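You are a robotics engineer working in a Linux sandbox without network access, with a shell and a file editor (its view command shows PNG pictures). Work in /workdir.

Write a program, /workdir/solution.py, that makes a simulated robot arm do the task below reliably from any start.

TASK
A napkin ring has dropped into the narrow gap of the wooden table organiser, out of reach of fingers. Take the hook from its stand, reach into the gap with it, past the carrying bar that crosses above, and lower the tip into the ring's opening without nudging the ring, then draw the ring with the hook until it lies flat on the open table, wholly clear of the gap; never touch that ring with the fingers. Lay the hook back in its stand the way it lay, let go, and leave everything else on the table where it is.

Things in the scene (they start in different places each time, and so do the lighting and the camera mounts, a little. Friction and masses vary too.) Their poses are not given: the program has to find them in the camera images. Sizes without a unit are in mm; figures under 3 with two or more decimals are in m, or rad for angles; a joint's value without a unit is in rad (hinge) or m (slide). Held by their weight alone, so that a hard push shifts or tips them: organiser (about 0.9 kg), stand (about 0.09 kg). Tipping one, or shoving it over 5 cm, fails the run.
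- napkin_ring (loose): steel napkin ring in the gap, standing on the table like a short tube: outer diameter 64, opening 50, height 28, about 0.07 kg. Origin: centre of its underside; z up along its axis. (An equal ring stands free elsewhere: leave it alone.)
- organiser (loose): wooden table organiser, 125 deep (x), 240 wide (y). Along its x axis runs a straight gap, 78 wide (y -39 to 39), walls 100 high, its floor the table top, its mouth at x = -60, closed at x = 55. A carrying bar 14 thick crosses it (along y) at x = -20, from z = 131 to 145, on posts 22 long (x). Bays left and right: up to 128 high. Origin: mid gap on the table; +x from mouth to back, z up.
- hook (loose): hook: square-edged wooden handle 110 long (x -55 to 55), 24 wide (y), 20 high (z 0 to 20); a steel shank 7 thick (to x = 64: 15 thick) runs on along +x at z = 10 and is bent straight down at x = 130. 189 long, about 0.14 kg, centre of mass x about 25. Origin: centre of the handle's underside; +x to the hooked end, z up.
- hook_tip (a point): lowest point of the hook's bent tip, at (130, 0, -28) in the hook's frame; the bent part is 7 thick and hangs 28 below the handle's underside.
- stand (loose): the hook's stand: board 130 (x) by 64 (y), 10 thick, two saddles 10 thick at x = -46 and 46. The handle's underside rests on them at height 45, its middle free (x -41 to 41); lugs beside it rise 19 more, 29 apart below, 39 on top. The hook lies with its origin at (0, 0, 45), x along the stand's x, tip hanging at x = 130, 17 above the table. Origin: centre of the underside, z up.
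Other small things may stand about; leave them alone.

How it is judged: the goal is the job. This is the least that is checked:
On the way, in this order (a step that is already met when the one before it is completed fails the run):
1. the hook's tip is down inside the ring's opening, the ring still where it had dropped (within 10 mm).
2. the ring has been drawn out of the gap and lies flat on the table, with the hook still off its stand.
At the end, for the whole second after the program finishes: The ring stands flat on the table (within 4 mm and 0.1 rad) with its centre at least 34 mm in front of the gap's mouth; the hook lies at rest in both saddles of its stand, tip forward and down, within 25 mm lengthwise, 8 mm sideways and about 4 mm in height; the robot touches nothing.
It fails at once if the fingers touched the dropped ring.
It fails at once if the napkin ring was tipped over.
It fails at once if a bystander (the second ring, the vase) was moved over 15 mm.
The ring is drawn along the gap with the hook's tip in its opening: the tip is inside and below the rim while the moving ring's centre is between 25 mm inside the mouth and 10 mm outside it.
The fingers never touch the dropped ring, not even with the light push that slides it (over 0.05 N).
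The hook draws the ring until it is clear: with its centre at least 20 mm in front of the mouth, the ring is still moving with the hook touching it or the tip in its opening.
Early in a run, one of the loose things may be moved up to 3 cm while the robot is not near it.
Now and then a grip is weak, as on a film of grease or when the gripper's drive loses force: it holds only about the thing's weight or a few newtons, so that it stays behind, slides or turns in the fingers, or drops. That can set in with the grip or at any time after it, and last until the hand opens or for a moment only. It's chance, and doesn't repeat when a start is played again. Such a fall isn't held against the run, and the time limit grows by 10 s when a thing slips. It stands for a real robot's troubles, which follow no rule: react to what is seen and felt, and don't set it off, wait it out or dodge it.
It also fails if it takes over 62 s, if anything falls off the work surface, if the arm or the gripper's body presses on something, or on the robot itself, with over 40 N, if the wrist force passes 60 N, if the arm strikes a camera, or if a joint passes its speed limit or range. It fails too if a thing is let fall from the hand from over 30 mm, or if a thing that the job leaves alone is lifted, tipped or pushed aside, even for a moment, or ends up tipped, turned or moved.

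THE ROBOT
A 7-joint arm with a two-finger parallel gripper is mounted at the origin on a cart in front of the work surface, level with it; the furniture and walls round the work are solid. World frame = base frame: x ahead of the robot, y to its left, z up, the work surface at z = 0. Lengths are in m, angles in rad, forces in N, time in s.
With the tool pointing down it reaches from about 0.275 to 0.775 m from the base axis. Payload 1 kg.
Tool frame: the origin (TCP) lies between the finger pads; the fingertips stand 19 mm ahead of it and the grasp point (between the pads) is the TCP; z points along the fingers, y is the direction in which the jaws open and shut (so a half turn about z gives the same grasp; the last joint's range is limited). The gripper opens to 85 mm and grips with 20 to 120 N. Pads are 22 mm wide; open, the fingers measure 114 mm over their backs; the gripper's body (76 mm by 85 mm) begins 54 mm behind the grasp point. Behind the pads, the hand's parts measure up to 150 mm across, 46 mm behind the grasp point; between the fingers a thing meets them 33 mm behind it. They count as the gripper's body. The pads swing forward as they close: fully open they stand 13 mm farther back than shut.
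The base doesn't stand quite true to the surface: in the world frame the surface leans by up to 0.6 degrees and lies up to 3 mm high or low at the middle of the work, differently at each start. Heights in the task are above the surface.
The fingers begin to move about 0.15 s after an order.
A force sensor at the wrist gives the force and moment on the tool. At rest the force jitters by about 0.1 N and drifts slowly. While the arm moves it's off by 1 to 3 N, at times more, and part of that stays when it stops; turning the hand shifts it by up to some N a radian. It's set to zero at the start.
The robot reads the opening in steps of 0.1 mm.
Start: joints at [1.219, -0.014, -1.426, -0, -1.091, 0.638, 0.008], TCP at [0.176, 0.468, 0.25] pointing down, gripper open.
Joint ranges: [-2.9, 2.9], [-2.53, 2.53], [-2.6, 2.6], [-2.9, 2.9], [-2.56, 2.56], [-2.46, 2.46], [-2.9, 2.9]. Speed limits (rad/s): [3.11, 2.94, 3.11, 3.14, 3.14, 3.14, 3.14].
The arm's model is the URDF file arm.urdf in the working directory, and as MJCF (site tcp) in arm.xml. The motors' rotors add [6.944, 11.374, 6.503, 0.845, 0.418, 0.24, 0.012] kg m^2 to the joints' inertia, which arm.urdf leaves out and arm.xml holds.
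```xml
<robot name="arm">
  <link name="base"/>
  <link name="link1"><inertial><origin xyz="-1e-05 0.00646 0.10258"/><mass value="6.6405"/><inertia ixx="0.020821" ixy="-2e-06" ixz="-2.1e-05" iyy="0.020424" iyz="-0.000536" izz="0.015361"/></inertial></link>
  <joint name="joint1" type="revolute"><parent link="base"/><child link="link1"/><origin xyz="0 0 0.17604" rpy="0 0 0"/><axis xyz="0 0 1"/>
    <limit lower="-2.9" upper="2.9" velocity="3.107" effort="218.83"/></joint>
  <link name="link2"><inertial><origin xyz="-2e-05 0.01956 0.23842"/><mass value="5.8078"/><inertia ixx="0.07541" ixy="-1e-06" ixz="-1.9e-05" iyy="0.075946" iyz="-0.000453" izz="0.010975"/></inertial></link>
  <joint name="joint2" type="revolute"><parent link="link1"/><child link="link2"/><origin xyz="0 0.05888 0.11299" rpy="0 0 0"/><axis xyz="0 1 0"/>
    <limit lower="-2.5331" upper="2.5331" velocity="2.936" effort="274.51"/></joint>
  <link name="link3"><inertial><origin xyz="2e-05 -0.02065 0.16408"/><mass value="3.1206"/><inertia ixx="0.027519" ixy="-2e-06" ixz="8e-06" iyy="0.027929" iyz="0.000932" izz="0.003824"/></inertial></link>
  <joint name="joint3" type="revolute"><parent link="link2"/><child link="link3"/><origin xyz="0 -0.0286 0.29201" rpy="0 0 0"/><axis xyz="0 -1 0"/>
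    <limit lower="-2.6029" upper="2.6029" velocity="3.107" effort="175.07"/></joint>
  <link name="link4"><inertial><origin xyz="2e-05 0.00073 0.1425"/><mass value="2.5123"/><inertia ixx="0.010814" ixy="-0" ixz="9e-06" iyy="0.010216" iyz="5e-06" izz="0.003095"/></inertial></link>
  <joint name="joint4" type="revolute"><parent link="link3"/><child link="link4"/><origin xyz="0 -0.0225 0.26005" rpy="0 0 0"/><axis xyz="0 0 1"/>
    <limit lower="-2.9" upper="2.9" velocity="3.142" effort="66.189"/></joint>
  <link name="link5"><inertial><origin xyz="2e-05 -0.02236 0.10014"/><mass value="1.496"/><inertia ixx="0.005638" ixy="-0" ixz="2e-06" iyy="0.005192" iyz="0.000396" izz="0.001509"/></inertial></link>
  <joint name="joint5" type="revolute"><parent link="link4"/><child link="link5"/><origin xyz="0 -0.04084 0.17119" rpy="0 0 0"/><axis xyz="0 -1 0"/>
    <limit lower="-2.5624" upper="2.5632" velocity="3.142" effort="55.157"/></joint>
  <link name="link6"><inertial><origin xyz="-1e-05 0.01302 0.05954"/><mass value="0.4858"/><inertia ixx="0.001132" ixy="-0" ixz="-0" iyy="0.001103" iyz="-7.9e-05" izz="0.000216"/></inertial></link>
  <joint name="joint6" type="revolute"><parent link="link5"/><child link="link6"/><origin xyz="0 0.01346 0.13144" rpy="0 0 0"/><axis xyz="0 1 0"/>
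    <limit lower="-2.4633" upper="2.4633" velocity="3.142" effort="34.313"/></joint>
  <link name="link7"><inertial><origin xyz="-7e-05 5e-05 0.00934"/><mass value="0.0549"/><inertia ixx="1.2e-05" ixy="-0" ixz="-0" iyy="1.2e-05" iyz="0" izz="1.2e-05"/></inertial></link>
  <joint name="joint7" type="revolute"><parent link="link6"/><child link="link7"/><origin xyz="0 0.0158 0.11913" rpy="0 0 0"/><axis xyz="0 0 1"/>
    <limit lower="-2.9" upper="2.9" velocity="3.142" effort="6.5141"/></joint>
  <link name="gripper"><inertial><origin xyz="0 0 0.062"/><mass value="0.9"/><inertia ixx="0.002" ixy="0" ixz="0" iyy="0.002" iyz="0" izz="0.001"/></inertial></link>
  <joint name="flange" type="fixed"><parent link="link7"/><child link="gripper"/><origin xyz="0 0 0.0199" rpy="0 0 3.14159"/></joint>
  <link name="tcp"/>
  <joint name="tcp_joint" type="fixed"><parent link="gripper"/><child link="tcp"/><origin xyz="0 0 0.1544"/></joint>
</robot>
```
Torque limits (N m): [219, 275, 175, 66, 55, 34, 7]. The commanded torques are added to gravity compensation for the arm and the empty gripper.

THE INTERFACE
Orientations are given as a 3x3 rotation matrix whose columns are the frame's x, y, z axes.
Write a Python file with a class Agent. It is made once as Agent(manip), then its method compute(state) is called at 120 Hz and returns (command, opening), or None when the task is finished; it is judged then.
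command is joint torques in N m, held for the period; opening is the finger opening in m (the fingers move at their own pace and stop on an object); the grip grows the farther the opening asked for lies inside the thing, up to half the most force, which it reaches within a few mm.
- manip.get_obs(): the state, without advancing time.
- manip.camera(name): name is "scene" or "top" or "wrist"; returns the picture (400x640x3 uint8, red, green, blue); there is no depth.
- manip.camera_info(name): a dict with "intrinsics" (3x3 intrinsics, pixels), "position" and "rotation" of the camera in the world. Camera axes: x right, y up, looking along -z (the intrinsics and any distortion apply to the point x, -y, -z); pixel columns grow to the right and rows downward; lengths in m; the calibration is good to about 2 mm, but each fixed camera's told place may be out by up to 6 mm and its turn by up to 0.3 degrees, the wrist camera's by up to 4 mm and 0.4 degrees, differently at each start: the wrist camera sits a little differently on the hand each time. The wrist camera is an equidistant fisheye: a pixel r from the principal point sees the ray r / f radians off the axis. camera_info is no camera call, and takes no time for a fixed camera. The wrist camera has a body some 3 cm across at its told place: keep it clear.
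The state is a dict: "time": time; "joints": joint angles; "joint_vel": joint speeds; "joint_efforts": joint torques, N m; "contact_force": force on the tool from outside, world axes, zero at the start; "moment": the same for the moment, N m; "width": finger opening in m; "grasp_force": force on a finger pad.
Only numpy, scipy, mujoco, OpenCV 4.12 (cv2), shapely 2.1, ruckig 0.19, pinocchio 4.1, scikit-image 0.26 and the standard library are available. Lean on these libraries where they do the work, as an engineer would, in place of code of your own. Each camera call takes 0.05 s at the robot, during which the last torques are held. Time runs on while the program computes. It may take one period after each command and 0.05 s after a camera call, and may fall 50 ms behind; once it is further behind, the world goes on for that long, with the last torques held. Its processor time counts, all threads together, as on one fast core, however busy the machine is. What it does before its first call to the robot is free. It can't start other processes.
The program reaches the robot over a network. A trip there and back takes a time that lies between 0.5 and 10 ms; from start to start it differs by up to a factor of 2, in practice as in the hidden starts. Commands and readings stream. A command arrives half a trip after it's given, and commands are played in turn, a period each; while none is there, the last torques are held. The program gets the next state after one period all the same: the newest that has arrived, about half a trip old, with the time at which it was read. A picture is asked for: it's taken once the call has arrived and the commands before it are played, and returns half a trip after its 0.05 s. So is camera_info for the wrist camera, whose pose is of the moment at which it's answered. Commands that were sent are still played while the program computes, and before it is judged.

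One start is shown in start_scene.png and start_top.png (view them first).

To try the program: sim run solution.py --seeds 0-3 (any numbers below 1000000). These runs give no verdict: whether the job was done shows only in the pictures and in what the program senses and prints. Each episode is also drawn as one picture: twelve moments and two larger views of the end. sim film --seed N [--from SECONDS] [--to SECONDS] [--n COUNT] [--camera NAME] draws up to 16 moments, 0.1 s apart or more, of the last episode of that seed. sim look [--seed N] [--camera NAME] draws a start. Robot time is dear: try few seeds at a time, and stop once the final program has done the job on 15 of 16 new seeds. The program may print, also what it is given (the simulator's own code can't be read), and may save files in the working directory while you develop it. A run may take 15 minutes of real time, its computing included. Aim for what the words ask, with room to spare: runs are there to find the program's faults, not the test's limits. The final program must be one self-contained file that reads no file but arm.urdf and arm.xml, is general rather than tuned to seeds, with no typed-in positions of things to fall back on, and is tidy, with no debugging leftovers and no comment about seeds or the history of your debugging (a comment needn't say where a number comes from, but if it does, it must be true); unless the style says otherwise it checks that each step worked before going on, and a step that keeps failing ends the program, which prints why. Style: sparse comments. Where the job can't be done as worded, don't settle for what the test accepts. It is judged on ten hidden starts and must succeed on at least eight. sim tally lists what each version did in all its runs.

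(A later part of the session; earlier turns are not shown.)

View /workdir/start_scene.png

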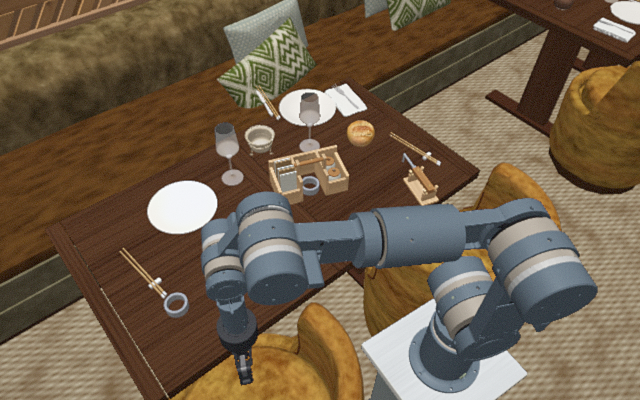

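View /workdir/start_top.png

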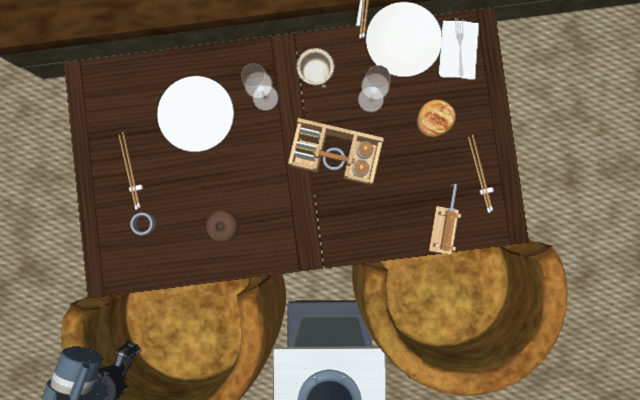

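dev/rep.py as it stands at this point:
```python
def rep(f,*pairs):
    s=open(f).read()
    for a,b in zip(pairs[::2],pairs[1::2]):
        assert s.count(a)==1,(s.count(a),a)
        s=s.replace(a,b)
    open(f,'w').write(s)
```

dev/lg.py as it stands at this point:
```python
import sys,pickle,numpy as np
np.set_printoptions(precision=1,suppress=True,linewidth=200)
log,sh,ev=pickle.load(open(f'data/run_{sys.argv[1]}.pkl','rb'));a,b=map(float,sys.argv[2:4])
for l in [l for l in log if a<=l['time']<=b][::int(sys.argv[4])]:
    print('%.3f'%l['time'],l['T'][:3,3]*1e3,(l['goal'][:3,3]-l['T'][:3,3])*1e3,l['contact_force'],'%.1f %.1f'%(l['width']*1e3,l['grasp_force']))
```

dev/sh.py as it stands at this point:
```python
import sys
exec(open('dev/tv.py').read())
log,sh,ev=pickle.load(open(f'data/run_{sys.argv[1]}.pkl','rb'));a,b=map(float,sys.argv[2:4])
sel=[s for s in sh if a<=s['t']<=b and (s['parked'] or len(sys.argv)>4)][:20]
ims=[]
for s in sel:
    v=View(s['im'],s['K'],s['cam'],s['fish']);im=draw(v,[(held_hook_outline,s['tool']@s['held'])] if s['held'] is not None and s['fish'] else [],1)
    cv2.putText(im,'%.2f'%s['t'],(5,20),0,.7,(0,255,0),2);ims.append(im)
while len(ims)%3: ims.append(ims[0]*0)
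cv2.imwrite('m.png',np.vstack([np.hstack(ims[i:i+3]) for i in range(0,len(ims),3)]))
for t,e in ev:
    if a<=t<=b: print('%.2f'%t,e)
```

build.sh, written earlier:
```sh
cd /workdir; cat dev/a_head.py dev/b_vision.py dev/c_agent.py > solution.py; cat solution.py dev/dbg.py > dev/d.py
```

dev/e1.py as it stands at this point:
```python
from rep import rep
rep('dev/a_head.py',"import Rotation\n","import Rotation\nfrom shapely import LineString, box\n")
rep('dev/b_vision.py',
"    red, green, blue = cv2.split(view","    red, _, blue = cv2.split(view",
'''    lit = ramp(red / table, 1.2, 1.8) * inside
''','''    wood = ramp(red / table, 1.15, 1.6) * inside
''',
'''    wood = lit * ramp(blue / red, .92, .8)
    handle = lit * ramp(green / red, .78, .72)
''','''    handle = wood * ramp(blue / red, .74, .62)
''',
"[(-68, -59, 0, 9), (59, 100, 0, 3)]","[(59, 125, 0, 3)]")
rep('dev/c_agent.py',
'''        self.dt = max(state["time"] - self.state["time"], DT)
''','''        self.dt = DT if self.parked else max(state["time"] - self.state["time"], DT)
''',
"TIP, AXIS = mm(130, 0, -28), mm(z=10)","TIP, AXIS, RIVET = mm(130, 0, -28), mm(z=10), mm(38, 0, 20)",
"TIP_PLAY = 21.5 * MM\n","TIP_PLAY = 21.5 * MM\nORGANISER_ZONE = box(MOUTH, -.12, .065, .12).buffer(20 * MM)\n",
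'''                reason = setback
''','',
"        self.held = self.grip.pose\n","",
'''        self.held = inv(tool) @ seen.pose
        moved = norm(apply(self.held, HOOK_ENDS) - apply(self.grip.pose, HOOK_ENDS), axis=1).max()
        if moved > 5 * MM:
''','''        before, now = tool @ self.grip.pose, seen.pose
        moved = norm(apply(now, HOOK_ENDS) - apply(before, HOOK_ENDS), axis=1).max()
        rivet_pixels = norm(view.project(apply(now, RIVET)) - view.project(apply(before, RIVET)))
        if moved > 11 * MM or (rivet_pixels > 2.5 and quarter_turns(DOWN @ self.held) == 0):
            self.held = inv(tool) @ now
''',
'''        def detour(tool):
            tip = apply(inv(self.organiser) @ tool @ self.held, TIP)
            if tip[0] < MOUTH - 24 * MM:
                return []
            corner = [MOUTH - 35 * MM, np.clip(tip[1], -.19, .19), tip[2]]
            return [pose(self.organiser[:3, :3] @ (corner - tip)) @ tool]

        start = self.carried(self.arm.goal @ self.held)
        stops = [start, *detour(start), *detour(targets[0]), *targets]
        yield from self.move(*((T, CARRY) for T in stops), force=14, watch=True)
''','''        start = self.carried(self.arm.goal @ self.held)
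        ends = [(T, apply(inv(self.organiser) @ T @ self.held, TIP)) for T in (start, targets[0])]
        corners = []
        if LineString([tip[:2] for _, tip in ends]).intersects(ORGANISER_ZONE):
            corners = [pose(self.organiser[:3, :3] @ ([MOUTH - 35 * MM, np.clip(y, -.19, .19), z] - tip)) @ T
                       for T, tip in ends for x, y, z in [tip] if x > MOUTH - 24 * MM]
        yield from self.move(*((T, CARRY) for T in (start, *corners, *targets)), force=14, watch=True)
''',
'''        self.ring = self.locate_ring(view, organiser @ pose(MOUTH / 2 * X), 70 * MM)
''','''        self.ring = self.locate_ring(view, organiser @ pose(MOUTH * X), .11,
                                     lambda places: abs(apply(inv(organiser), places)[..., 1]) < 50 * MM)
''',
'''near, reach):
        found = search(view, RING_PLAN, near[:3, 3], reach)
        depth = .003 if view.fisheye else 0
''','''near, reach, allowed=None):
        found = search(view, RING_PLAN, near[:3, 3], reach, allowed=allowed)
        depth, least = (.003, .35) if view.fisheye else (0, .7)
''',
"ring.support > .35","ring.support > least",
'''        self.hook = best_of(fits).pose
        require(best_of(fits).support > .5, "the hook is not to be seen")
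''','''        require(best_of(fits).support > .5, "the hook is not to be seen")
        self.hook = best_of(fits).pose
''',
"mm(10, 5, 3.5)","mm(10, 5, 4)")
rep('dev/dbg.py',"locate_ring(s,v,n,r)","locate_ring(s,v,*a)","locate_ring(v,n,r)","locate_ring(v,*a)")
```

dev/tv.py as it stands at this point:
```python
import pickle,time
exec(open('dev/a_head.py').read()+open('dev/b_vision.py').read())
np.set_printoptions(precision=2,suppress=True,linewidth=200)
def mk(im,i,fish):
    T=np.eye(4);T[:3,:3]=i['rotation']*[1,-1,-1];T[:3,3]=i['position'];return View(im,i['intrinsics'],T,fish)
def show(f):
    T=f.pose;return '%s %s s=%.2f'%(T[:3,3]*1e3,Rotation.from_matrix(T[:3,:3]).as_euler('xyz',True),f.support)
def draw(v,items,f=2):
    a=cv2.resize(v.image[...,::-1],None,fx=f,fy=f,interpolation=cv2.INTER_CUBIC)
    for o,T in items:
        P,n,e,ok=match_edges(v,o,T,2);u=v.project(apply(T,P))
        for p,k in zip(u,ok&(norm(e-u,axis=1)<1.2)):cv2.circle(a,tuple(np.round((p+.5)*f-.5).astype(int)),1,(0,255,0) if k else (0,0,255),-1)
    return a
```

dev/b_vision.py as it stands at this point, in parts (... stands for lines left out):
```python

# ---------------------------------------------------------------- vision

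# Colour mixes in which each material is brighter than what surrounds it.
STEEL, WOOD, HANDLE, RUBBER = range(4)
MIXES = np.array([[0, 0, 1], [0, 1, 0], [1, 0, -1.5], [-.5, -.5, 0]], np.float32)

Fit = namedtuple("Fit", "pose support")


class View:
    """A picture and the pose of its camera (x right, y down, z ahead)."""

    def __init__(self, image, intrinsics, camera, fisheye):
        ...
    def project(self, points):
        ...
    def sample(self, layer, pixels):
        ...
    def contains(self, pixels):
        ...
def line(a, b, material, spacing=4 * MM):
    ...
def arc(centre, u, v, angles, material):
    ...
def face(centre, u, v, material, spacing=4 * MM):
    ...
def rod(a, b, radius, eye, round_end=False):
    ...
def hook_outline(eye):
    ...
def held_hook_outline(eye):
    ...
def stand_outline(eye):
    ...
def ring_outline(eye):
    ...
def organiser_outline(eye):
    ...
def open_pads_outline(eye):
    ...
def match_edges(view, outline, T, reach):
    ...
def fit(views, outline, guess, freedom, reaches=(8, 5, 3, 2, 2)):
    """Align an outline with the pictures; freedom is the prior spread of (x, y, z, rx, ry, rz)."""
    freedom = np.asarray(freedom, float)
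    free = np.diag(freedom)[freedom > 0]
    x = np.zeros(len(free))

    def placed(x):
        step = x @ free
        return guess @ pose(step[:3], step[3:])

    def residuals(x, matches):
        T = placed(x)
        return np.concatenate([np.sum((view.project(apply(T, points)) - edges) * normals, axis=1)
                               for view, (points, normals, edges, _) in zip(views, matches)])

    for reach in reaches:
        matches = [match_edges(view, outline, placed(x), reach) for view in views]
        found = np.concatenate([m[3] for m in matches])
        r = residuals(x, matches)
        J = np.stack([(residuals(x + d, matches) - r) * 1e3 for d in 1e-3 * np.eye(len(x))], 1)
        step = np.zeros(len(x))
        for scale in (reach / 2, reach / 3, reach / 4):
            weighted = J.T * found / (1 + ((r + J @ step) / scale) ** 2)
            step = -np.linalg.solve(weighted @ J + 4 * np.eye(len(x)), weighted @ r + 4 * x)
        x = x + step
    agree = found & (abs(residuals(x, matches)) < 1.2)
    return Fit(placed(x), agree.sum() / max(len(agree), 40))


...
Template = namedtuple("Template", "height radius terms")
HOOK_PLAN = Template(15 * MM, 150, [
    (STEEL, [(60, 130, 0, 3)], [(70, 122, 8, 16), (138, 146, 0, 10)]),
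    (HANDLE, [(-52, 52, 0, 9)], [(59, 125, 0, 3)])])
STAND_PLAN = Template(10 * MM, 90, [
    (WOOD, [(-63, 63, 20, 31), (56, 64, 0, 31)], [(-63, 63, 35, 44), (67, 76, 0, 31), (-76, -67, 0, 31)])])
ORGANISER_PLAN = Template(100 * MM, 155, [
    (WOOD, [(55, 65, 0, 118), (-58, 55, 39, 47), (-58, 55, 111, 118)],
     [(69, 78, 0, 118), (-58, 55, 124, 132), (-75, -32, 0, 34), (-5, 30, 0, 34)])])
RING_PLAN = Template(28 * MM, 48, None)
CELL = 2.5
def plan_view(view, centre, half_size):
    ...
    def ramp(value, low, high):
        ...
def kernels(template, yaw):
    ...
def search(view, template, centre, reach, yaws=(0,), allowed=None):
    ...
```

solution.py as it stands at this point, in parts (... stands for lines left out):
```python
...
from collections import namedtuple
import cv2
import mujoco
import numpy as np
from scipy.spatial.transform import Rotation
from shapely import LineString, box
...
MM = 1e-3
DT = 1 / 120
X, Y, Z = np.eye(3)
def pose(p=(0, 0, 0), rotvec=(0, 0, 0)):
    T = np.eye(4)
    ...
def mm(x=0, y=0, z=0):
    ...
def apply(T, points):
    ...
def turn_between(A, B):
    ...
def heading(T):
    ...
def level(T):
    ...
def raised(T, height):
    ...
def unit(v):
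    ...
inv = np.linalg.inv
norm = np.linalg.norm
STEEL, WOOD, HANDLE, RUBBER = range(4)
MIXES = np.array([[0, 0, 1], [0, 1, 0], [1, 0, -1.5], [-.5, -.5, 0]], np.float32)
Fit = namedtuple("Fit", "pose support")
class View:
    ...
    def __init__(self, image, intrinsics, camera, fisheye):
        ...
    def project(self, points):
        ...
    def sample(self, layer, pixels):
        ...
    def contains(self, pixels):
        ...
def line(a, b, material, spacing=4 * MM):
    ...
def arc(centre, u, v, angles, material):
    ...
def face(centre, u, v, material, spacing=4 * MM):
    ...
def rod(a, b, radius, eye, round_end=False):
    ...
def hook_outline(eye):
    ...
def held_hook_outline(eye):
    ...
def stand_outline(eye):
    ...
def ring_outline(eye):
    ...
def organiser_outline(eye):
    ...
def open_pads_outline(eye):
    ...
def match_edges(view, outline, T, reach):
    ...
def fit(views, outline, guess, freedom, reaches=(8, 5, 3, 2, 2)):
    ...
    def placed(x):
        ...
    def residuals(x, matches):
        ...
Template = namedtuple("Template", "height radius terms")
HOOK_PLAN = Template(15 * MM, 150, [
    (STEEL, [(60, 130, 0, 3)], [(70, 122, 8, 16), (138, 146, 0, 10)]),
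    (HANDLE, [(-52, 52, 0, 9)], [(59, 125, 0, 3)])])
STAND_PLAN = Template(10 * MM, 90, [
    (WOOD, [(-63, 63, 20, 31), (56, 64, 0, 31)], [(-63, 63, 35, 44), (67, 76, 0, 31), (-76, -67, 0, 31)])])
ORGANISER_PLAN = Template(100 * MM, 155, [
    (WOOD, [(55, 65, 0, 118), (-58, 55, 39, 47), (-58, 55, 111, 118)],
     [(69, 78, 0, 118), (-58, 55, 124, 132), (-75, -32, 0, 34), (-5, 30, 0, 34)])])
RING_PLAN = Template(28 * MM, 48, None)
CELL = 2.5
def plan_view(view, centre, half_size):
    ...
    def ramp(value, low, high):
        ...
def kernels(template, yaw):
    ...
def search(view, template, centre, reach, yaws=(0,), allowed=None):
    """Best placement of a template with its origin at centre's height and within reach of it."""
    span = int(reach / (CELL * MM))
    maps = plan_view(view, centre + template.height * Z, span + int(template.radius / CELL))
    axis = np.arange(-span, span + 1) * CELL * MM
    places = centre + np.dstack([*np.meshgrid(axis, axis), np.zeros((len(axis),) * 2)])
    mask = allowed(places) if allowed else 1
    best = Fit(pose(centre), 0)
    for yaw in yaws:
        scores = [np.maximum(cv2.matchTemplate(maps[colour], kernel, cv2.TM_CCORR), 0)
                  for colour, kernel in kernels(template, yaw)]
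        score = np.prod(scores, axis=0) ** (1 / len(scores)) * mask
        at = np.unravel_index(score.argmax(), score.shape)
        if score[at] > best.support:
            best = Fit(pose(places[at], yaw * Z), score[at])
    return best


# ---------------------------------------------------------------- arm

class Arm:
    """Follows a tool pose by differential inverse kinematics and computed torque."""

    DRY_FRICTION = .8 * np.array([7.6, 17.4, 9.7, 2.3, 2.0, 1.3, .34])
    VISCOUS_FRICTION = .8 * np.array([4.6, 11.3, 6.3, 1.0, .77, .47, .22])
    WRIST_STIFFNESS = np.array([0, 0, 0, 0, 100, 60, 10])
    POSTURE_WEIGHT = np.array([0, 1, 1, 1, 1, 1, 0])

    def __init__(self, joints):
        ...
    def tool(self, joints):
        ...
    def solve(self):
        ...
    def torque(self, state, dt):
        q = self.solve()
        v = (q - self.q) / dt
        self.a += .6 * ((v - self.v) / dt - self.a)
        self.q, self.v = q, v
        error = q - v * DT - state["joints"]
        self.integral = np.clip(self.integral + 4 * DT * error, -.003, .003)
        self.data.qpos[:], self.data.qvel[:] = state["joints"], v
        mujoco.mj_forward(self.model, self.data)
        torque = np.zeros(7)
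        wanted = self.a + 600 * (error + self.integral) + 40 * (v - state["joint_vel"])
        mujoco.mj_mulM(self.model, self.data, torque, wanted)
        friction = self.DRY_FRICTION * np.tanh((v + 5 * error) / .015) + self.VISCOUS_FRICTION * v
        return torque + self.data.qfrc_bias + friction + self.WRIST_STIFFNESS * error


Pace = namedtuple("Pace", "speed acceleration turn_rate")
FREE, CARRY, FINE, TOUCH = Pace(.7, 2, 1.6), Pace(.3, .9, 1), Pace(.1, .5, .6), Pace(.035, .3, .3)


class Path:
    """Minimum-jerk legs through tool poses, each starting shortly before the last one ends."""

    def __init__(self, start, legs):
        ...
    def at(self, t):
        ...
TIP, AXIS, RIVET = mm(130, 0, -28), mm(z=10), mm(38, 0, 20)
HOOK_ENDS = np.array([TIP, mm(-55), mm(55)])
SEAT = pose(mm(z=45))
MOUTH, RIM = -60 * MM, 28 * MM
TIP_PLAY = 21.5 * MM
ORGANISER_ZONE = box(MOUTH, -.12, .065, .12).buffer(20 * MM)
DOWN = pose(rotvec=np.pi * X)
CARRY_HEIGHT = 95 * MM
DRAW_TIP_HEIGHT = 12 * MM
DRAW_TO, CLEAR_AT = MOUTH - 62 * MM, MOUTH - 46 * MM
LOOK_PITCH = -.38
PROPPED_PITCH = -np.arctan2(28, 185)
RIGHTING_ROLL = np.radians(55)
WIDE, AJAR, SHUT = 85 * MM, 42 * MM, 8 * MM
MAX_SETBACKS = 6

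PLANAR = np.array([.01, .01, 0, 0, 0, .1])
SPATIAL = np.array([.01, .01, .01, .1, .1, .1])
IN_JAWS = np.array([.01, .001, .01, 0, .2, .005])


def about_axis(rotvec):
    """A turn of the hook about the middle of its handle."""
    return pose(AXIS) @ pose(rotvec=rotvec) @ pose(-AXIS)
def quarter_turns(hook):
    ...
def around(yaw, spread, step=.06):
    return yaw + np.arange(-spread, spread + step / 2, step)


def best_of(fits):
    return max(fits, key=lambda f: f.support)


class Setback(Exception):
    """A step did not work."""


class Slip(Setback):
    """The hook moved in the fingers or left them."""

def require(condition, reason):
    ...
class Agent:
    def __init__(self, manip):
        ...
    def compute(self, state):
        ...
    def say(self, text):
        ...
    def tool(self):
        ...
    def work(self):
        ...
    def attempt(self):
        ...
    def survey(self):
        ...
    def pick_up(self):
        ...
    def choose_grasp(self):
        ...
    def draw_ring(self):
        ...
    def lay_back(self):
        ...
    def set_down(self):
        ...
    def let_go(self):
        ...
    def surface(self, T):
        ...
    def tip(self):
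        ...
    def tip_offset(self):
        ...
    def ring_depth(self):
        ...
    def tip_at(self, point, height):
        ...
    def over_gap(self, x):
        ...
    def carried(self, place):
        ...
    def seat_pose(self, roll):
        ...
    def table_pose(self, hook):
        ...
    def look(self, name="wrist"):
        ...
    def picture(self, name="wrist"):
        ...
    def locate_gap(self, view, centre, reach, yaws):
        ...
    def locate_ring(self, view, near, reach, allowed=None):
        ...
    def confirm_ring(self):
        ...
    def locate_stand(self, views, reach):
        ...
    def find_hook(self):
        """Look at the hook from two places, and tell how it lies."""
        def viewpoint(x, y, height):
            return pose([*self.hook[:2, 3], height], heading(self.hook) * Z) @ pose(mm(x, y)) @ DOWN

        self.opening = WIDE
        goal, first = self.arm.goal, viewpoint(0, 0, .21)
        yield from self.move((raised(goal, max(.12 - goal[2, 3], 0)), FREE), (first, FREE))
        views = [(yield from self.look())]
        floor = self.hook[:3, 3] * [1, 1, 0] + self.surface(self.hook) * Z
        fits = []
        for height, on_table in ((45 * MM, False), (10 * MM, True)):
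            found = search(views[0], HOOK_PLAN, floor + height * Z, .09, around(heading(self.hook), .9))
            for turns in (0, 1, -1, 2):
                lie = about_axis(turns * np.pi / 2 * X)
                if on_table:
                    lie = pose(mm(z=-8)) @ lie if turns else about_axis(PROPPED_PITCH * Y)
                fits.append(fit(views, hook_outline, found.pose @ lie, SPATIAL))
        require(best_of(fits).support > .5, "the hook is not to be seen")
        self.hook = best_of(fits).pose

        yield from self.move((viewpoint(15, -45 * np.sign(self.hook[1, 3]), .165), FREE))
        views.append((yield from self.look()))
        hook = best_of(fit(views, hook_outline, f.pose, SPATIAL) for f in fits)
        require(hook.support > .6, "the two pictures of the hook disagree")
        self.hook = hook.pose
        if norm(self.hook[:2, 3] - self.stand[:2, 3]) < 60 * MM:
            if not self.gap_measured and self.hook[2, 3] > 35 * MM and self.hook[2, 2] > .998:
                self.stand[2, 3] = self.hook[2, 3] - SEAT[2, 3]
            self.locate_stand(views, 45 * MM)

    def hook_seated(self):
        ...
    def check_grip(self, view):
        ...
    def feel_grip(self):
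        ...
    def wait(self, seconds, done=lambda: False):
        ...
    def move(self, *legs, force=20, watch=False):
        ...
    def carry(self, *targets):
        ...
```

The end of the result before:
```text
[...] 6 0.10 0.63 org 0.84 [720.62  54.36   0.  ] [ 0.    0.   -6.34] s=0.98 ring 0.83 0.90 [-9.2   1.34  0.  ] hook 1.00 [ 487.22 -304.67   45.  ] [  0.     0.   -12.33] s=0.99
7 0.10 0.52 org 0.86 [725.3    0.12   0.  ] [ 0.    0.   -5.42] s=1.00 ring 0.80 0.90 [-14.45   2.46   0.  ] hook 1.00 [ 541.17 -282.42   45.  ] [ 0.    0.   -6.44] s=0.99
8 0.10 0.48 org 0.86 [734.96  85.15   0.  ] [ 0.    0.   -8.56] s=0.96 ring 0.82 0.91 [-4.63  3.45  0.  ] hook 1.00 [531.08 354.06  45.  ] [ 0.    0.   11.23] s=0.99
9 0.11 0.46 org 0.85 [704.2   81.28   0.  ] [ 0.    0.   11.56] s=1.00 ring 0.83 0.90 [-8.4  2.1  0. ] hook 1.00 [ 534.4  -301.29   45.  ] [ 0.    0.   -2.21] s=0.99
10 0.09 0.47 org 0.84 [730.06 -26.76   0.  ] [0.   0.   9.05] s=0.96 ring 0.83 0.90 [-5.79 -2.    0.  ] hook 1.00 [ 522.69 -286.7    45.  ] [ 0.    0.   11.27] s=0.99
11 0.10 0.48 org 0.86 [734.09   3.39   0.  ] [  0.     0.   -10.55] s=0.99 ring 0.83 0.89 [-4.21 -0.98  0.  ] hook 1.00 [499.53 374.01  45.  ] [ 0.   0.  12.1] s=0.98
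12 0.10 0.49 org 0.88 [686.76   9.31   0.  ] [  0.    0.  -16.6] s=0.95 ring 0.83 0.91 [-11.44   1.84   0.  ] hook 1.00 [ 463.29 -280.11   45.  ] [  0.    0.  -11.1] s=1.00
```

```bash
cd /workdir; cat > dev/e2.py <<'E'
from rep import rep
rep('dev/c_agent.py',"Pace(.7, 2, 1.6)","Pace(.7, 2, 1.3)",
'''        q = self.solve()
        v = (q - self.q) / dt
''','''        v = (self.solve() - self.q) / dt
        v /= max(1, abs(v).max() / self.TOP_SPEED)
        q = self.q + v * dt
''',
"1, 1, 1, 1, 1, 0])\n","1, 1, 1, 1, 1, 0])\n    TOP_SPEED = 2.4\n")
E
PYTHONPATH=dev python dev/e2.py; sh dev/build.sh; sim run dev/d.py --seeds 1-4
```

```text
seed 1: ran (26.85 s, 0.85 s of it while the program computed)
  peaks (forces smoothed over 0.04 s; joint_speed as a share of its limit): {'wrist_N': 16.07, 'joint_speed': 0.33}
  printed:
      0.1 s: ring [690.5  55.7   0. ] 
      0.1 s: survey cam [  73.2    1.8 -122.1] hook [494.8 293.5  45. ] [ 0.   0.  -2.5] org [701.8  60.8   0. ] [ 0.   0.  15.3] depth -12
      3.0 s: found [497.8 287.2  44.1] [ 0.6  0.3 -2.5] stand [498.  287.   -0.9] [ 0.   0.  -2.5] rel [-0.3  0.2  0. ] [0.6 0.3 0.1]
      5.2 s: the grip on the hook has lost its force; gripping it anew
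      5.4 s: let go f [-6.3  1.1  9.4] rel [-1.2  1.6  6.7] [0.3 0.1 0.2]
      7.7 s: found [497.  288.9  44.2] [ 0.6  0.2 -2.3] stand [498.  287.1  -0.8] [ 0.   0.  -2.5] rel [-1.1  1.8  0. ] [0.6 0.2 0.1]
      9.9 s: held [23.   0.  11.7] [180.   -1.1   0.1] sup 0.90
     10.6 s: ring [690.5  55.7   0. ] tip [627.6 282.6  55.7]
     13.2 s: ring [694.5  49.1  -3. ] tip [625.6  39.7  99.2]
     15.2 s: ring [694.5  48.9  -3.7] tip [694.2  49.5  39.1]
     15.9 s: ring [694.6  48.8  -3.8] tip [694.2  49.6   8.7]
     19.4 s: ring [590.2  22.   -3.5] tip [577.5  19.5  48.9]
     23.1 s: let go f [-5.2 -0.8 15.5] rel [-0.1  0.2  0.4] [0.  0.  0.1]
     25.3 s: found [498.  287.4  44.2] [ 0.4  0.3 -2.4] stand [498.1 287.1  -0.8] [ 0.   0.  -2.4] rel [-0.2  0.3  0.1] [ 0.4  0.3 -0.1]
     25.4 s: ring [586.5  28.9   0. ] 
     25.4 s: done: the ring is clear of the gap and the hook lies in its stand
    data/run_538703.pkl track max 3.5
seed 2: stopped at 62.00 s: out of time (62.0 s, 1.58 s of it while the program computed)
  peaks (forces smoothed over 0.04 s; joint_speed as a share of its limit): {'wrist_N': 11.6, 'joint_speed': 0.57}
  printed:
      0.1 s: ring [696.4 -21.9   0. ] 
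      0.1 s: survey cam [  74.6   -1.3 -123.3] hook [486.6 330.5  45. ] [  0.    0.  -12.4] org [703.1 -23.    0. ] [  0.    0.  -14.2] depth -7
      3.6 s: found [481.3 327.2  65.2] [-179.4   -0.1  -12.9] stand [481.5 327.4   0. ] [  0.    0.  -12.9] rel [-0.1 -0.2 20.2] [-179.4   -0.1    0. ]
      5.8 s: held [22.7 -0.   8.5] [-0.   1.8 -0.2] sup 0.95
     10.4 s: let go f [0.  1.6 8. ] rel [-0.1  8.1 21.9] [124.9   0.1   0.1]
     13.6 s: found [481.  328.3  68.2] [-172.5   -1.1  -12.6] stand [481.5 327.3   0. ] [  0.    0.  -12.9] rel [-0.7  0.9 23.2] [-172.5   -1.1    0.3]
     15.8 s: held [22.1 -0.4  7.2] [-0.   0.9 -0.2] sup 0.94
     20.4 s: let go f [-1.   0.7  2.1] rel [-0.1  8.1 21.5] [124.9   0.1   0. ]
     23.6 s: found [477.5 312.9  56.4] [-89.6  -0.4 -13.2] stand [481.3 326.7   0. ] [  0.    0.  -13.3] rel [ -0.5 -14.3  11.4] [-89.6  -0.4   0.1]
     25.9 s: held [21.6 -0.2  9.9] [-90.   -0.3  -0. ] sup 0.94
     30.5 s: let go f [-0.5 -0.1  3. ] rel [-0.3 -5.6  7.2] [-34.9   0.1   0.1]
     33.6 s: found [480.7 324.1  65.1] [-179.2    0.2  -13.3] stand [481.3 326.5   0. ] [  0.    0.  -13.4] rel [-0.1 -2.5 20.1] [-179.2    0.2    0.1]
     35.8 s: held [22.5 -0.   8.9] [-0.   1.4 -0.2] sup 0.95
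     40.4 s: let go f [0.2 1.4 6.5] rel [-0.1  8.1 21.9] [124.9   0.1   0.1]
     41.2 s: the hook does not settle in its stand
     43.5 s: found [481.1 327.5  69.1] [-173.3   -0.5  -13.1] stand [481.2 326.5   0. ] [  0.    0.  -13.4] rel [-0.4  0.9 24.1] [-173.3   -0.5    0.3]
     45.8 s: held [22.4 -0.3  5.6] [ 0.  -0.2 -0.2] sup 0.94
     50.4 s: let go f [-0.3  1.6  6.8] rel [-0.1  8.1 21.7] [124.9   0.1   0.1]
     53.6 s: found [477.2 311.8  56.4] [-89.2  -0.4 -13.6] stand [481.1 325.6   0. ] [  0.    0.  -13.6] rel [ -0.5 -14.4  11.4] [-89.2  -0.4   0.1]
     55.8 s: held [21.7 -0.2  9.9] [-90.   -0.3  -0. ] sup 0.95
     60.4 s: let go f [-0.2  0.1  2.6] rel [-0.3 -5.5  7.3] [-34.9   0.1   0.1]
    data/run_511198.pkl track max 3.4
seed 3: ran (22.55 s, 0.61 s of it while the program computed)
  peaks (forces smoothed over 0.04 s; joint_speed as a share of its limit): {'wrist_N': 13.75, 'joint_speed': 0.33}
  printed:
      0.1 s: ring [685.  -35.4   0. ] 
      0.1 s: survey cam [  71.4   -1.  -121.3] hook [508.1 286.9  45. ] [ 0.   0.  -9.4] org [691.9 -36.6   0. ] [0.  0.  2.9] depth -7
      3.3 s: found [508.2 293.2  41.3] [ 1.5 -0.5 -9.7] stand [508.8 293.1  -3.7] [ 0.   0.  -9.8] rel [-0.7  0.   0. ] [ 1.5 -0.5  0.1]
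      5.5 s: held [22.9  0.  10.8] [180.   -1.    0.1] sup 0.90
      6.2 s: ring [685.  -35.4   0. ] tip [636.6 272.2  53.2]
      8.8 s: ring [684.6 -30.   -2.6] tip [612.9 -41.   99.3]
     10.9 s: ring [685.  -30.3  -3.7] tip [684.4 -29.5  39.3]
     11.6 s: ring [685.1 -30.4  -4.3] tip [684.8 -29.4   8.7]
     15.3 s: ring [571.1 -39.2  -5.3] tip [558.7 -37.8  48.5]
     18.9 s: let go f [-0.8 -1.7 13. ] rel [-0.3  0.1  0.7] [0.  0.  0.1]
     21.1 s: found [508.7 293.7  41.4] [ 1.  -0.5 -9.9] stand [508.9 293.1  -3.7] [ 0.   0.  -9.8] rel [-0.3  0.6  0.1] [ 1.  -0.5 -0.1]
     21.2 s: ring [571.3 -44.3   0. ] 
     21.2 s: done: the ring is clear of the gap and the hook lies in its stand
    data/run_515112.pkl track max 3.3
seed 4: ran (21.94 s, 0.66 s of it while the program computed)
  peaks (forces smoothed over 0.04 s; joint_speed as a share of its limit): {'wrist_N': 10.97, 'joint_speed': 0.34}
  printed:
      0.1 s: ring [711.7   3.4   0. ] 
      0.1 s: survey cam [  70.9   -1.  -125.5] hook [515.2 324.2  45. ] [ 0.   0.  -9.2] org [714.4   5.5   0. ] [  0.    0.  -14.7] depth -2
      3.3 s: found [517.1 321.   47.1] [ 0.9  0.7 -9.1] stand [517.1 320.6   2.1] [ 0.   0.  -9.2] rel [-0.1  0.4  0. ] [0.9 0.7 0.1]
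      5.5 s: held [22.3 -0.1  9.1] [180.   -2.3   0.1] sup 0.83
      6.2 s: ring [711.7   3.4   0. ] tip [645.3 301.1  58.8]
      8.4 s: ring [717.4  -0.1  -0.6] tip [638.1  25.3  99.4]
     10.7 s: ring [716.5  -0.2  -1.1] tip [717.1  -0.5  41.4]
     11.4 s: ring [716.5  -0.2  -1.6] tip [716.2  -0.8  11.2]
     15.1 s: ring [602.8  32.7  -0.9] tip [591.5  35.2  51.2]
     18.2 s: let go f [1.6 2.2 9.2] rel [ 0.2 -0.3  0.3] [-0. -0.  0.]
     20.5 s: found [517.1 320.6  47.1] [ 1.1  0.5 -8.9] stand [517.2 320.7   2.1] [ 0.   0.  -9.1] rel [-0.1 -0.1 -0. ] [1.1 0.5 0.2]
     20.5 s: ring [598.7  36.4   0. ] 
     20.5 s: done: the ring is clear of the gap and the hook lies in its stand
    data/run_537284.pkl track max 3.1
seed 1 drawn, picture: /workdir/pics/film_8_1.png
seed 2 drawn, picture: /workdir/pics/film_8_2.png
seed 3 drawn, picture: /workdir/pics/film_8_3.png
seed 4 drawn, picture: /workdir/pics/film_8_4.png
4 run
```

```bash
cd /workdir; python dev/lg.py 538703 4.5 5.8 3; python dev/sh.py 511198 1 34 >/dev/null
```

View /workdir/m.png

```text
4.500 [519.9 285.8  54.3] [-0.1  0.4 -0.4] [-3.4  0.3  0.4] 42.0 0.0
4.525 [519.9 285.8  54.3] [-0.1  0.4 -0.4] [-3.2  0.2 -0. ] 39.6 0.0
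4.550 [519.9 285.8  54.3] [-0.1  0.4 -0.4] [-3.6  0.1 -0.1] 36.2 0.0
4.575 [519.9 285.8  54.3] [-0.1  0.4 -0.4] [-3.3  0.1 -0.1] 32.4 0.0
4.600 [519.9 285.8  54.3] [-0.1  0.4 -0.4] [-3.4  0.1 -0.3] 28.7 0.0
4.625 [519.9 285.8  54.3] [-0.1  0.4 -0.4] [-3.5  0.  -0.1] 25.0 0.0
4.650 [520.  285.9  54.5] [-0.3  0.3 -0.6] [-0.5  0.3  2.8] 23.2 58.6
4.675 [520.  285.9  54.5] [-0.3  0.3 -0.5] [-3.6 -0.3  8.7] 23.2 59.9
4.700 [520.  285.9  54.5] [-0.3  0.3 -0.5] [-3.7 -0.2 10.8] 23.2 60.1
4.725 [520.  285.9  54.5] [-0.3  0.3 -0.5] [-3.4 -0.2 11.1] 23.2 60.1
4.750 [520.  285.9  54.5] [-0.3  0.3 -0.5] [-3.4  0.1 11.1] 23.2 60.1
4.775 [520.  285.9  54.5] [-0.3  0.3 -0.5] [-3.5 -0.  11.2] 23.2 60.1
4.800 [520.  285.9  54.5] [-0.3  0.3 -0.5] [-3.  -0.4 11. ] 23.2 60.1
4.883 [520.  285.9  54.5] [-0.3  0.3 -0.5] [-3.2 -0.7 10.7] 23.2 60.1
4.908 [520.  285.9  54.5] [-0.3  0.3 -0.4] [-3.2 -0.6 11. ] 23.2 60.1
4.933 [520.  285.9  54.5] [-0.3  0.3  0. ] [-3.2 -0.5 10.9] 23.2 60.1
4.958 [520.  285.9  54.6] [-0.3  0.3  0.7] [-3.4 -0.6  0.2] 23.2 58.7
4.983 [520.2 286.   55. ] [-0.4  0.2  1.3] [-4.3 -0.6 -1.7] 23.2 58.7
5.008 [520.4 286.1  55.8] [-0.6  0.1  1.7] [-3.9  0.  -1.7] 23.2 58.7
5.033 [520.6 286.2  57. ] [-0.8 -0.   1.8] [-3.8 -0.3 -1.5] 23.2 58.7
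5.058 [520.7 286.3  58.3] [-0.9 -0.1  1.8] [-4.2  0.3 -1.2] 23.2 58.7
5.083 [520.7 286.3  59.7] [-0.9 -0.1  1.8] [-4.   1.1 -1.6] 23.2 58.9
5.108 [520.6 286.2  60.9] [-0.8 -0.1  1.6] [-3.1  0.1 -1. ] 23.2 59.1
5.133 [520.6 286.2  61.9] [-0.8 -0.   1.4] [-2.7  0.3 -0.6] 23.2 59.1
5.158 [520.5 286.2  62.5] [-0.7  0.   1.3] [-3.5 -0.5 -0.6] 23.6 30.8
5.183 [520.5 286.2  62.8] [-0.7  0.   1.2] [-3.6  0.2 -0.1] 23.7 15.0
5.208 [520.5 286.2  62.8] [-0.7  0.   1.2] [-3.1  0.1 -0.8] 23.9 11.1
5.233 [520.4 286.2  62.8] [-0.7  0.   1.2] [-3.3  0.6 -0.8] 23.9 9.4
5.258 [520.4 286.2  62.8] [-0.6 -0.   0.9] [-2.8 -1.   0. ] 22.9 62.5
5.283 [520.1 286.7  62.6] [-0.3 -0.6  0.3] [-2.8 -0.6  2.2] 22.9 62.7
5.308 [519.6 287.2  61.9] [ 0.3 -1.1 -0.1] [-2.8 -0.5  7.9] 22.9 63.7
5.333 [519.2 287.6  61.1] [ 0.8 -1.6 -0. ] [ 0.8 -0.5  5.5] 22.9 63.7
5.358 [519.1 287.8  60.9] [ 0.9 -1.7 -0.3] [-0.3 -2.4 10.8] 22.9 64.0
5.383 [518.9 287.8  60.8] [ 1.1 -1.7 -0.2] [-6.3  1.1  9.4] 22.9 64.1
5.408 [519.  287.8  60.8] [ 1.  -1.7 -0.3] [-3.7 -1.  10.1] 22.9 64.0
5.433 [519.  287.8  60.8] [ 1.  -1.7 -0.3] [-3.3 -0.7 10.1] 22.9 64.1
5.458 [519.  287.8  60.8] [ 1.  -1.7 -0.3] [-3.4 -0.7 10.2] 22.9 64.1
5.483 [519.  287.8  60.8] [ 1.  -1.7 -0.3] [-3.7  0.1 10.1] 22.9 64.1
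5.508 [519.  287.7  60.8] [ 1.  -1.6 -0.3] [-4.3  0.3 10.2] 22.9 64.1
5.533 [519.  287.7  60.8] [ 1.  -1.6 -0.3] [-4.4  0.6 10.4] 22.9 64.1
5.558 [519.  287.6  60.7] [ 0.9 -1.5 -0.2] [-2.6 -0.1  0.2] 25.4 0.0
5.583 [519.2 287.5  60.7] [ 0.8 -1.4 -0.2] [-3.1  0.3  0.2] 28.8 0.0
5.608 [519.3 287.3  60.7] [ 0.7 -1.2 -0.2] [-3.4  0.2  0.4] 32.4 0.0
5.633 [519.3 287.2  60.7] [ 0.7 -1.1 -0.2] [-3.4  0.2 -0. ] 36.2 0.0
5.658 [519.4 287.1  60.7] [ 0.6 -1.  -0.2] [-3.5  0.1  0.6] 39.9 0.0
5.683 [519.4 287.   60.7] [ 0.6 -1.   0. ] [-3.7 -0.1 -0.3] 41.7 0.0
5.708 [519.5 287.1  60.9] [ 0.5 -1.   0.4] [-3.9 -0.2 -1.4] 42.0 0.0
5.733 [519.7 287.1  61.6] [ 0.3 -1.1  0.8] [-3.7  0.8 -1.1] 42.0 0.0
5.758 [519.9 287.1  63. ] [ 0.1 -1.1  1. ] [-3.9  0.6 -1.4] 42.0 0.0
5.783 [520.  287.1  65.1] [ 0.  -1.1  1.1] [-3.1  0.5 -1.7] 42.0 0.0
```

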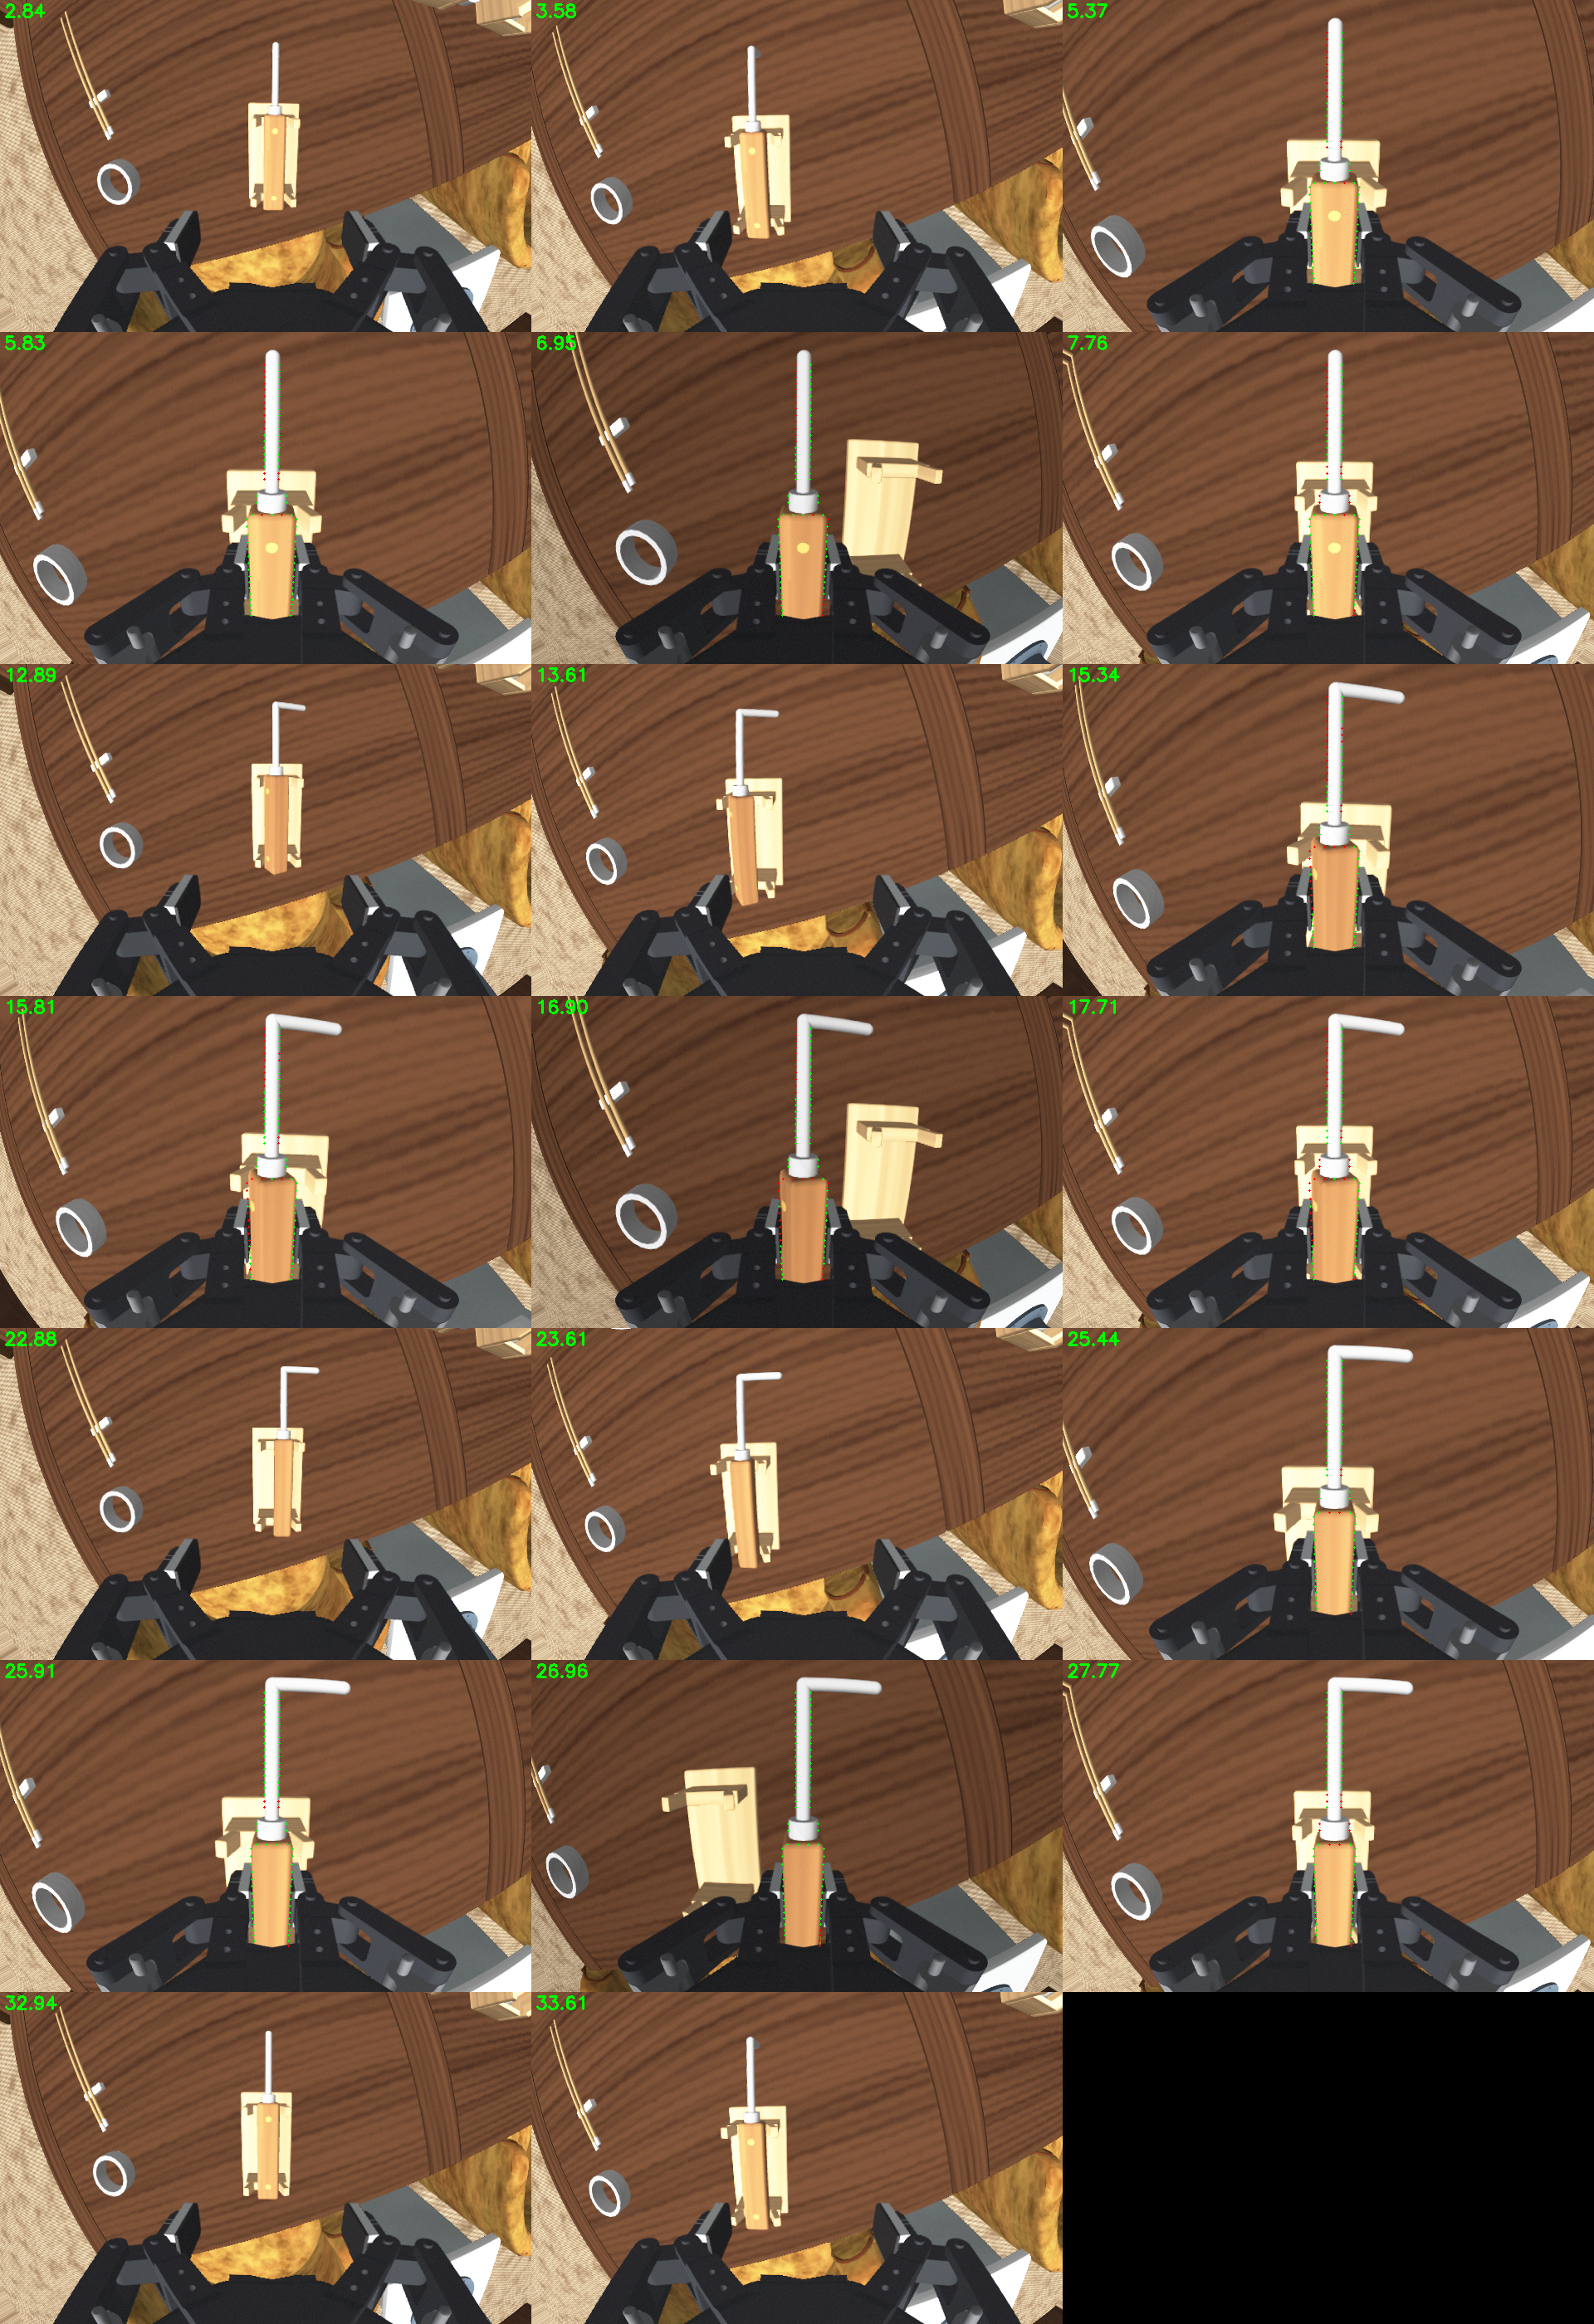

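```bash
cd /workdir; cat > dev/e3.py <<'E'
from rep import rep
rep('dev/b_vision.py','Fit = namedtuple("Fit", "pose support")','''# support: the share of a model that is seen; evidence: its points seen less those missed.
Fit = namedtuple("Fit", "pose support evidence", defaults=[0])''',
"agree.sum() / max(len(agree), 40))","agree.sum() / max(len(agree), 40), agree.sum() - (~agree).sum())")
rep('dev/c_agent.py',"key=lambda f: f.support","key=lambda f: f.evidence",
"SPATIAL = np.array([.01, .01, .01, .1, .1, .1])","SPATIAL = np.array([.01, .01, .01, .2, .1, .1])",
'''        floor = self.hook[:3, 3] * [1, 1, 0] + self.surface(self.hook) * Z
        fits = []
        for height, on_table in ((45 * MM, False), (10 * MM, True)):
            found = search(views[0], HOOK_PLAN, floor + height * Z, .09, around(heading(self.hook), .9))
            for turns in (0, 1, -1, 2):
                lie = about_axis(turns * np.pi / 2 * X)
                if on_table:
                    lie = pose(mm(z=-8)) @ lie if turns else about_axis(PROPPED_PITCH * Y)
                fits.append(fit(views, hook_outline, found.pose @ lie, SPATIAL))
''','''        floor = self.hook[:3, 3] * [1, 1, 0] + self.surface(self.hook) * Z
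        fits = hook_candidates(views[0], floor, heading(self.hook))
''',
'''class Setback(Exception)''','''def hook_candidates(view, floor, yaw):
    """Fits for each way the hook may lie near a point on the table, or on the stand there."""
    def rolls(*degrees):
        return [about_axis(np.radians(d) * X) for d in degrees]

    lies = {45 * MM: rolls(0, 45, -45, 90, -90, 180),
            10 * MM: [about_axis(PROPPED_PITCH * Y)] + [pose(mm(z=-8)) @ r for r in rolls(90, -90, 180)]}
    fits = []
    for height, ways in lies.items():
        found = search(view, HOOK_PLAN, floor + height * Z, .09, around(yaw, .9))
        fits += [fit([view], hook_outline, found.pose @ way, SPATIAL) for way in ways]
    return fits


class Setback(Exception)''')
E
PYTHONPATH=dev python dev/e3.py; sh dev/build.sh; cat > dev/t6.py <<'E'
import sys,glob
exec(open('dev/tv.py').read());exec(open('dev/c_agent.py').read())
np.set_printoptions(precision=1)
for fn in sys.argv[1:] or sorted(glob.glob('data/run_*')):
    log,sh,ev=pickle.load(open(fn,'rb'))
    for t,e in ev:
        if e.startswith('found'):
            two=[s for s in sh if s['t']<=t+.01 and s['fish']][-2:];V=[View(s['im'],s['K'],s['cam'],True) for s in two]
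            T=two[0]['tool'];fs=hook_candidates(V[0],T[:3,3]*[1,1,0],heading(T));gs=sorted([fit(V,hook_outline,f.pose,SPATIAL) for f in fs],key=lambda f:-f.evidence)
            o=[g for g in gs if norm(turn_between(g.pose,gs[0].pose))>.5][0]
            print(fn[-10:],'%.1f'%t,show(gs[0]),gs[0].evidence,'| next',o.evidence,'%.0f'%np.degrees(np.arctan2(o.pose[2,1],o.pose[2,2])),'| one view',show(best_of(fs)))
E
OMP_NUM_THREADS=1 python dev/t6.py
```

```text
502914.pkl 4.6 [ 468.1 -324.8   40. ] [  1.8  -0.6 -13.4] s=0.90 220 | next 180 -180 | one view [ 468.  -325.1   41. ] [  2.2   1.1 -12.9] s=0.94
502914.pkl 16.9 [560.1  58.    6.4] [ 0.2 -8.6 -8.1] s=0.98 266 | next 220 -180 | one view [559.8  57.7   6.1] [-1.  -8.2 -8.1] s=0.98
502914.pkl 33.4 [ 469.4 -325.9   41.3] [ -3.    0.3 -13. ] s=0.85 185 | next 141 176 | one view [ 470.7 -326.3   37.1] [ -1.9  -4.5 -12.8] s=0.92
511198.pkl 3.6 [481.2 327.4  45.7] [  0.9  -0.1 -12.9] s=0.96 258 | next 214 -179 | one view [481.1 327.4  46. ] [  1.1   0.2 -12.9] s=0.97
511198.pkl 13.6 [479.9 322.3  55.4] [-61.1  -0.2 -13.2] s=0.76 142 | next 142 -164 | one view [479.9 322.2  54.7] [-60.5  -0.1 -13.3] s=0.76
511198.pkl 23.6 [477.5 313.   56.4] [-89.4  -0.4 -13.3] s=0.95 240 | next 158 91 | one view [477.7 312.8  57.5] [-91.3   0.9 -13.3] s=0.96
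511198.pkl 33.6 [480.5 324.4  45.7] [  0.9   0.1 -13.3] s=0.97 262 | next 218 -179 | one view [480.4 324.3  45.8] [  0.7   0.4 -13.4] s=0.98
511198.pkl 43.5 [479.7 321.3  55.5] [-62.1  -0.2 -13.8] s=0.78 148 | next 146 -167 | one view [479.8 321.2  54.7] [-61.7  -0.1 -13.9] s=0.78
511198.pkl 53.6 [477.2 311.8  56.4] [-88.9  -0.4 -13.6] s=0.95 242 | next 160 90 | one view [477.4 311.7  57.4] [-90.8   0.8 -13.7] s=0.96
515112.pkl 3.3 [508.2 293.3  41.3] [ 1.7 -0.5 -9.8] s=0.90 224 | next 178 -178 | one view [508.2 293.1  41.8] [ 1.  -0.5 -9.8] s=0.96
515112.pkl 21.1 [508.8 293.8  41.3] [ 1.3 -0.6 -9.9] s=0.90 224 | next 184 -178 | one view [508.8 293.7  42.2] [ 0.6 -0.2 -9.9] s=0.96
537284.pkl 3.3 [517.1 321.1  47.2] [ 1.3  0.7 -9.1] s=0.89 218 | next 174 -178 | one view [517.2 320.9  47.7] [-0.2  0.7 -9.1] s=0.95
537284.pkl 20.5 [517.1 320.7  47.1] [ 1.6  0.5 -8.9] s=0.88 212 | next 172 -177 | one view [517.1 320.4  45.8] [-0.2 -0.4 -8.9] s=0.96
538703.pkl 3.0 [497.8 287.3  44.1] [ 0.9  0.3 -2.5] s=0.95 250 | next 200 -179 | one view [497.7 287.   43.2] [-0.8 -0.5 -2.5] s=0.99
538703.pkl 7.7 [497.  289.   44.2] [ 0.7  0.2 -2.3] s=0.93 238 | next 192 -178 | one view [497.  288.7  45.2] [-0.8  0.8 -2.3] s=0.98
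538703.pkl 25.3 [498.  287.5  44.2] [ 0.7  0.3 -2.5] s=0.93 238 | next 192 -178 | one view [498.  287.1  44.9] [-0.9  0.7 -2.4] s=0.97
```

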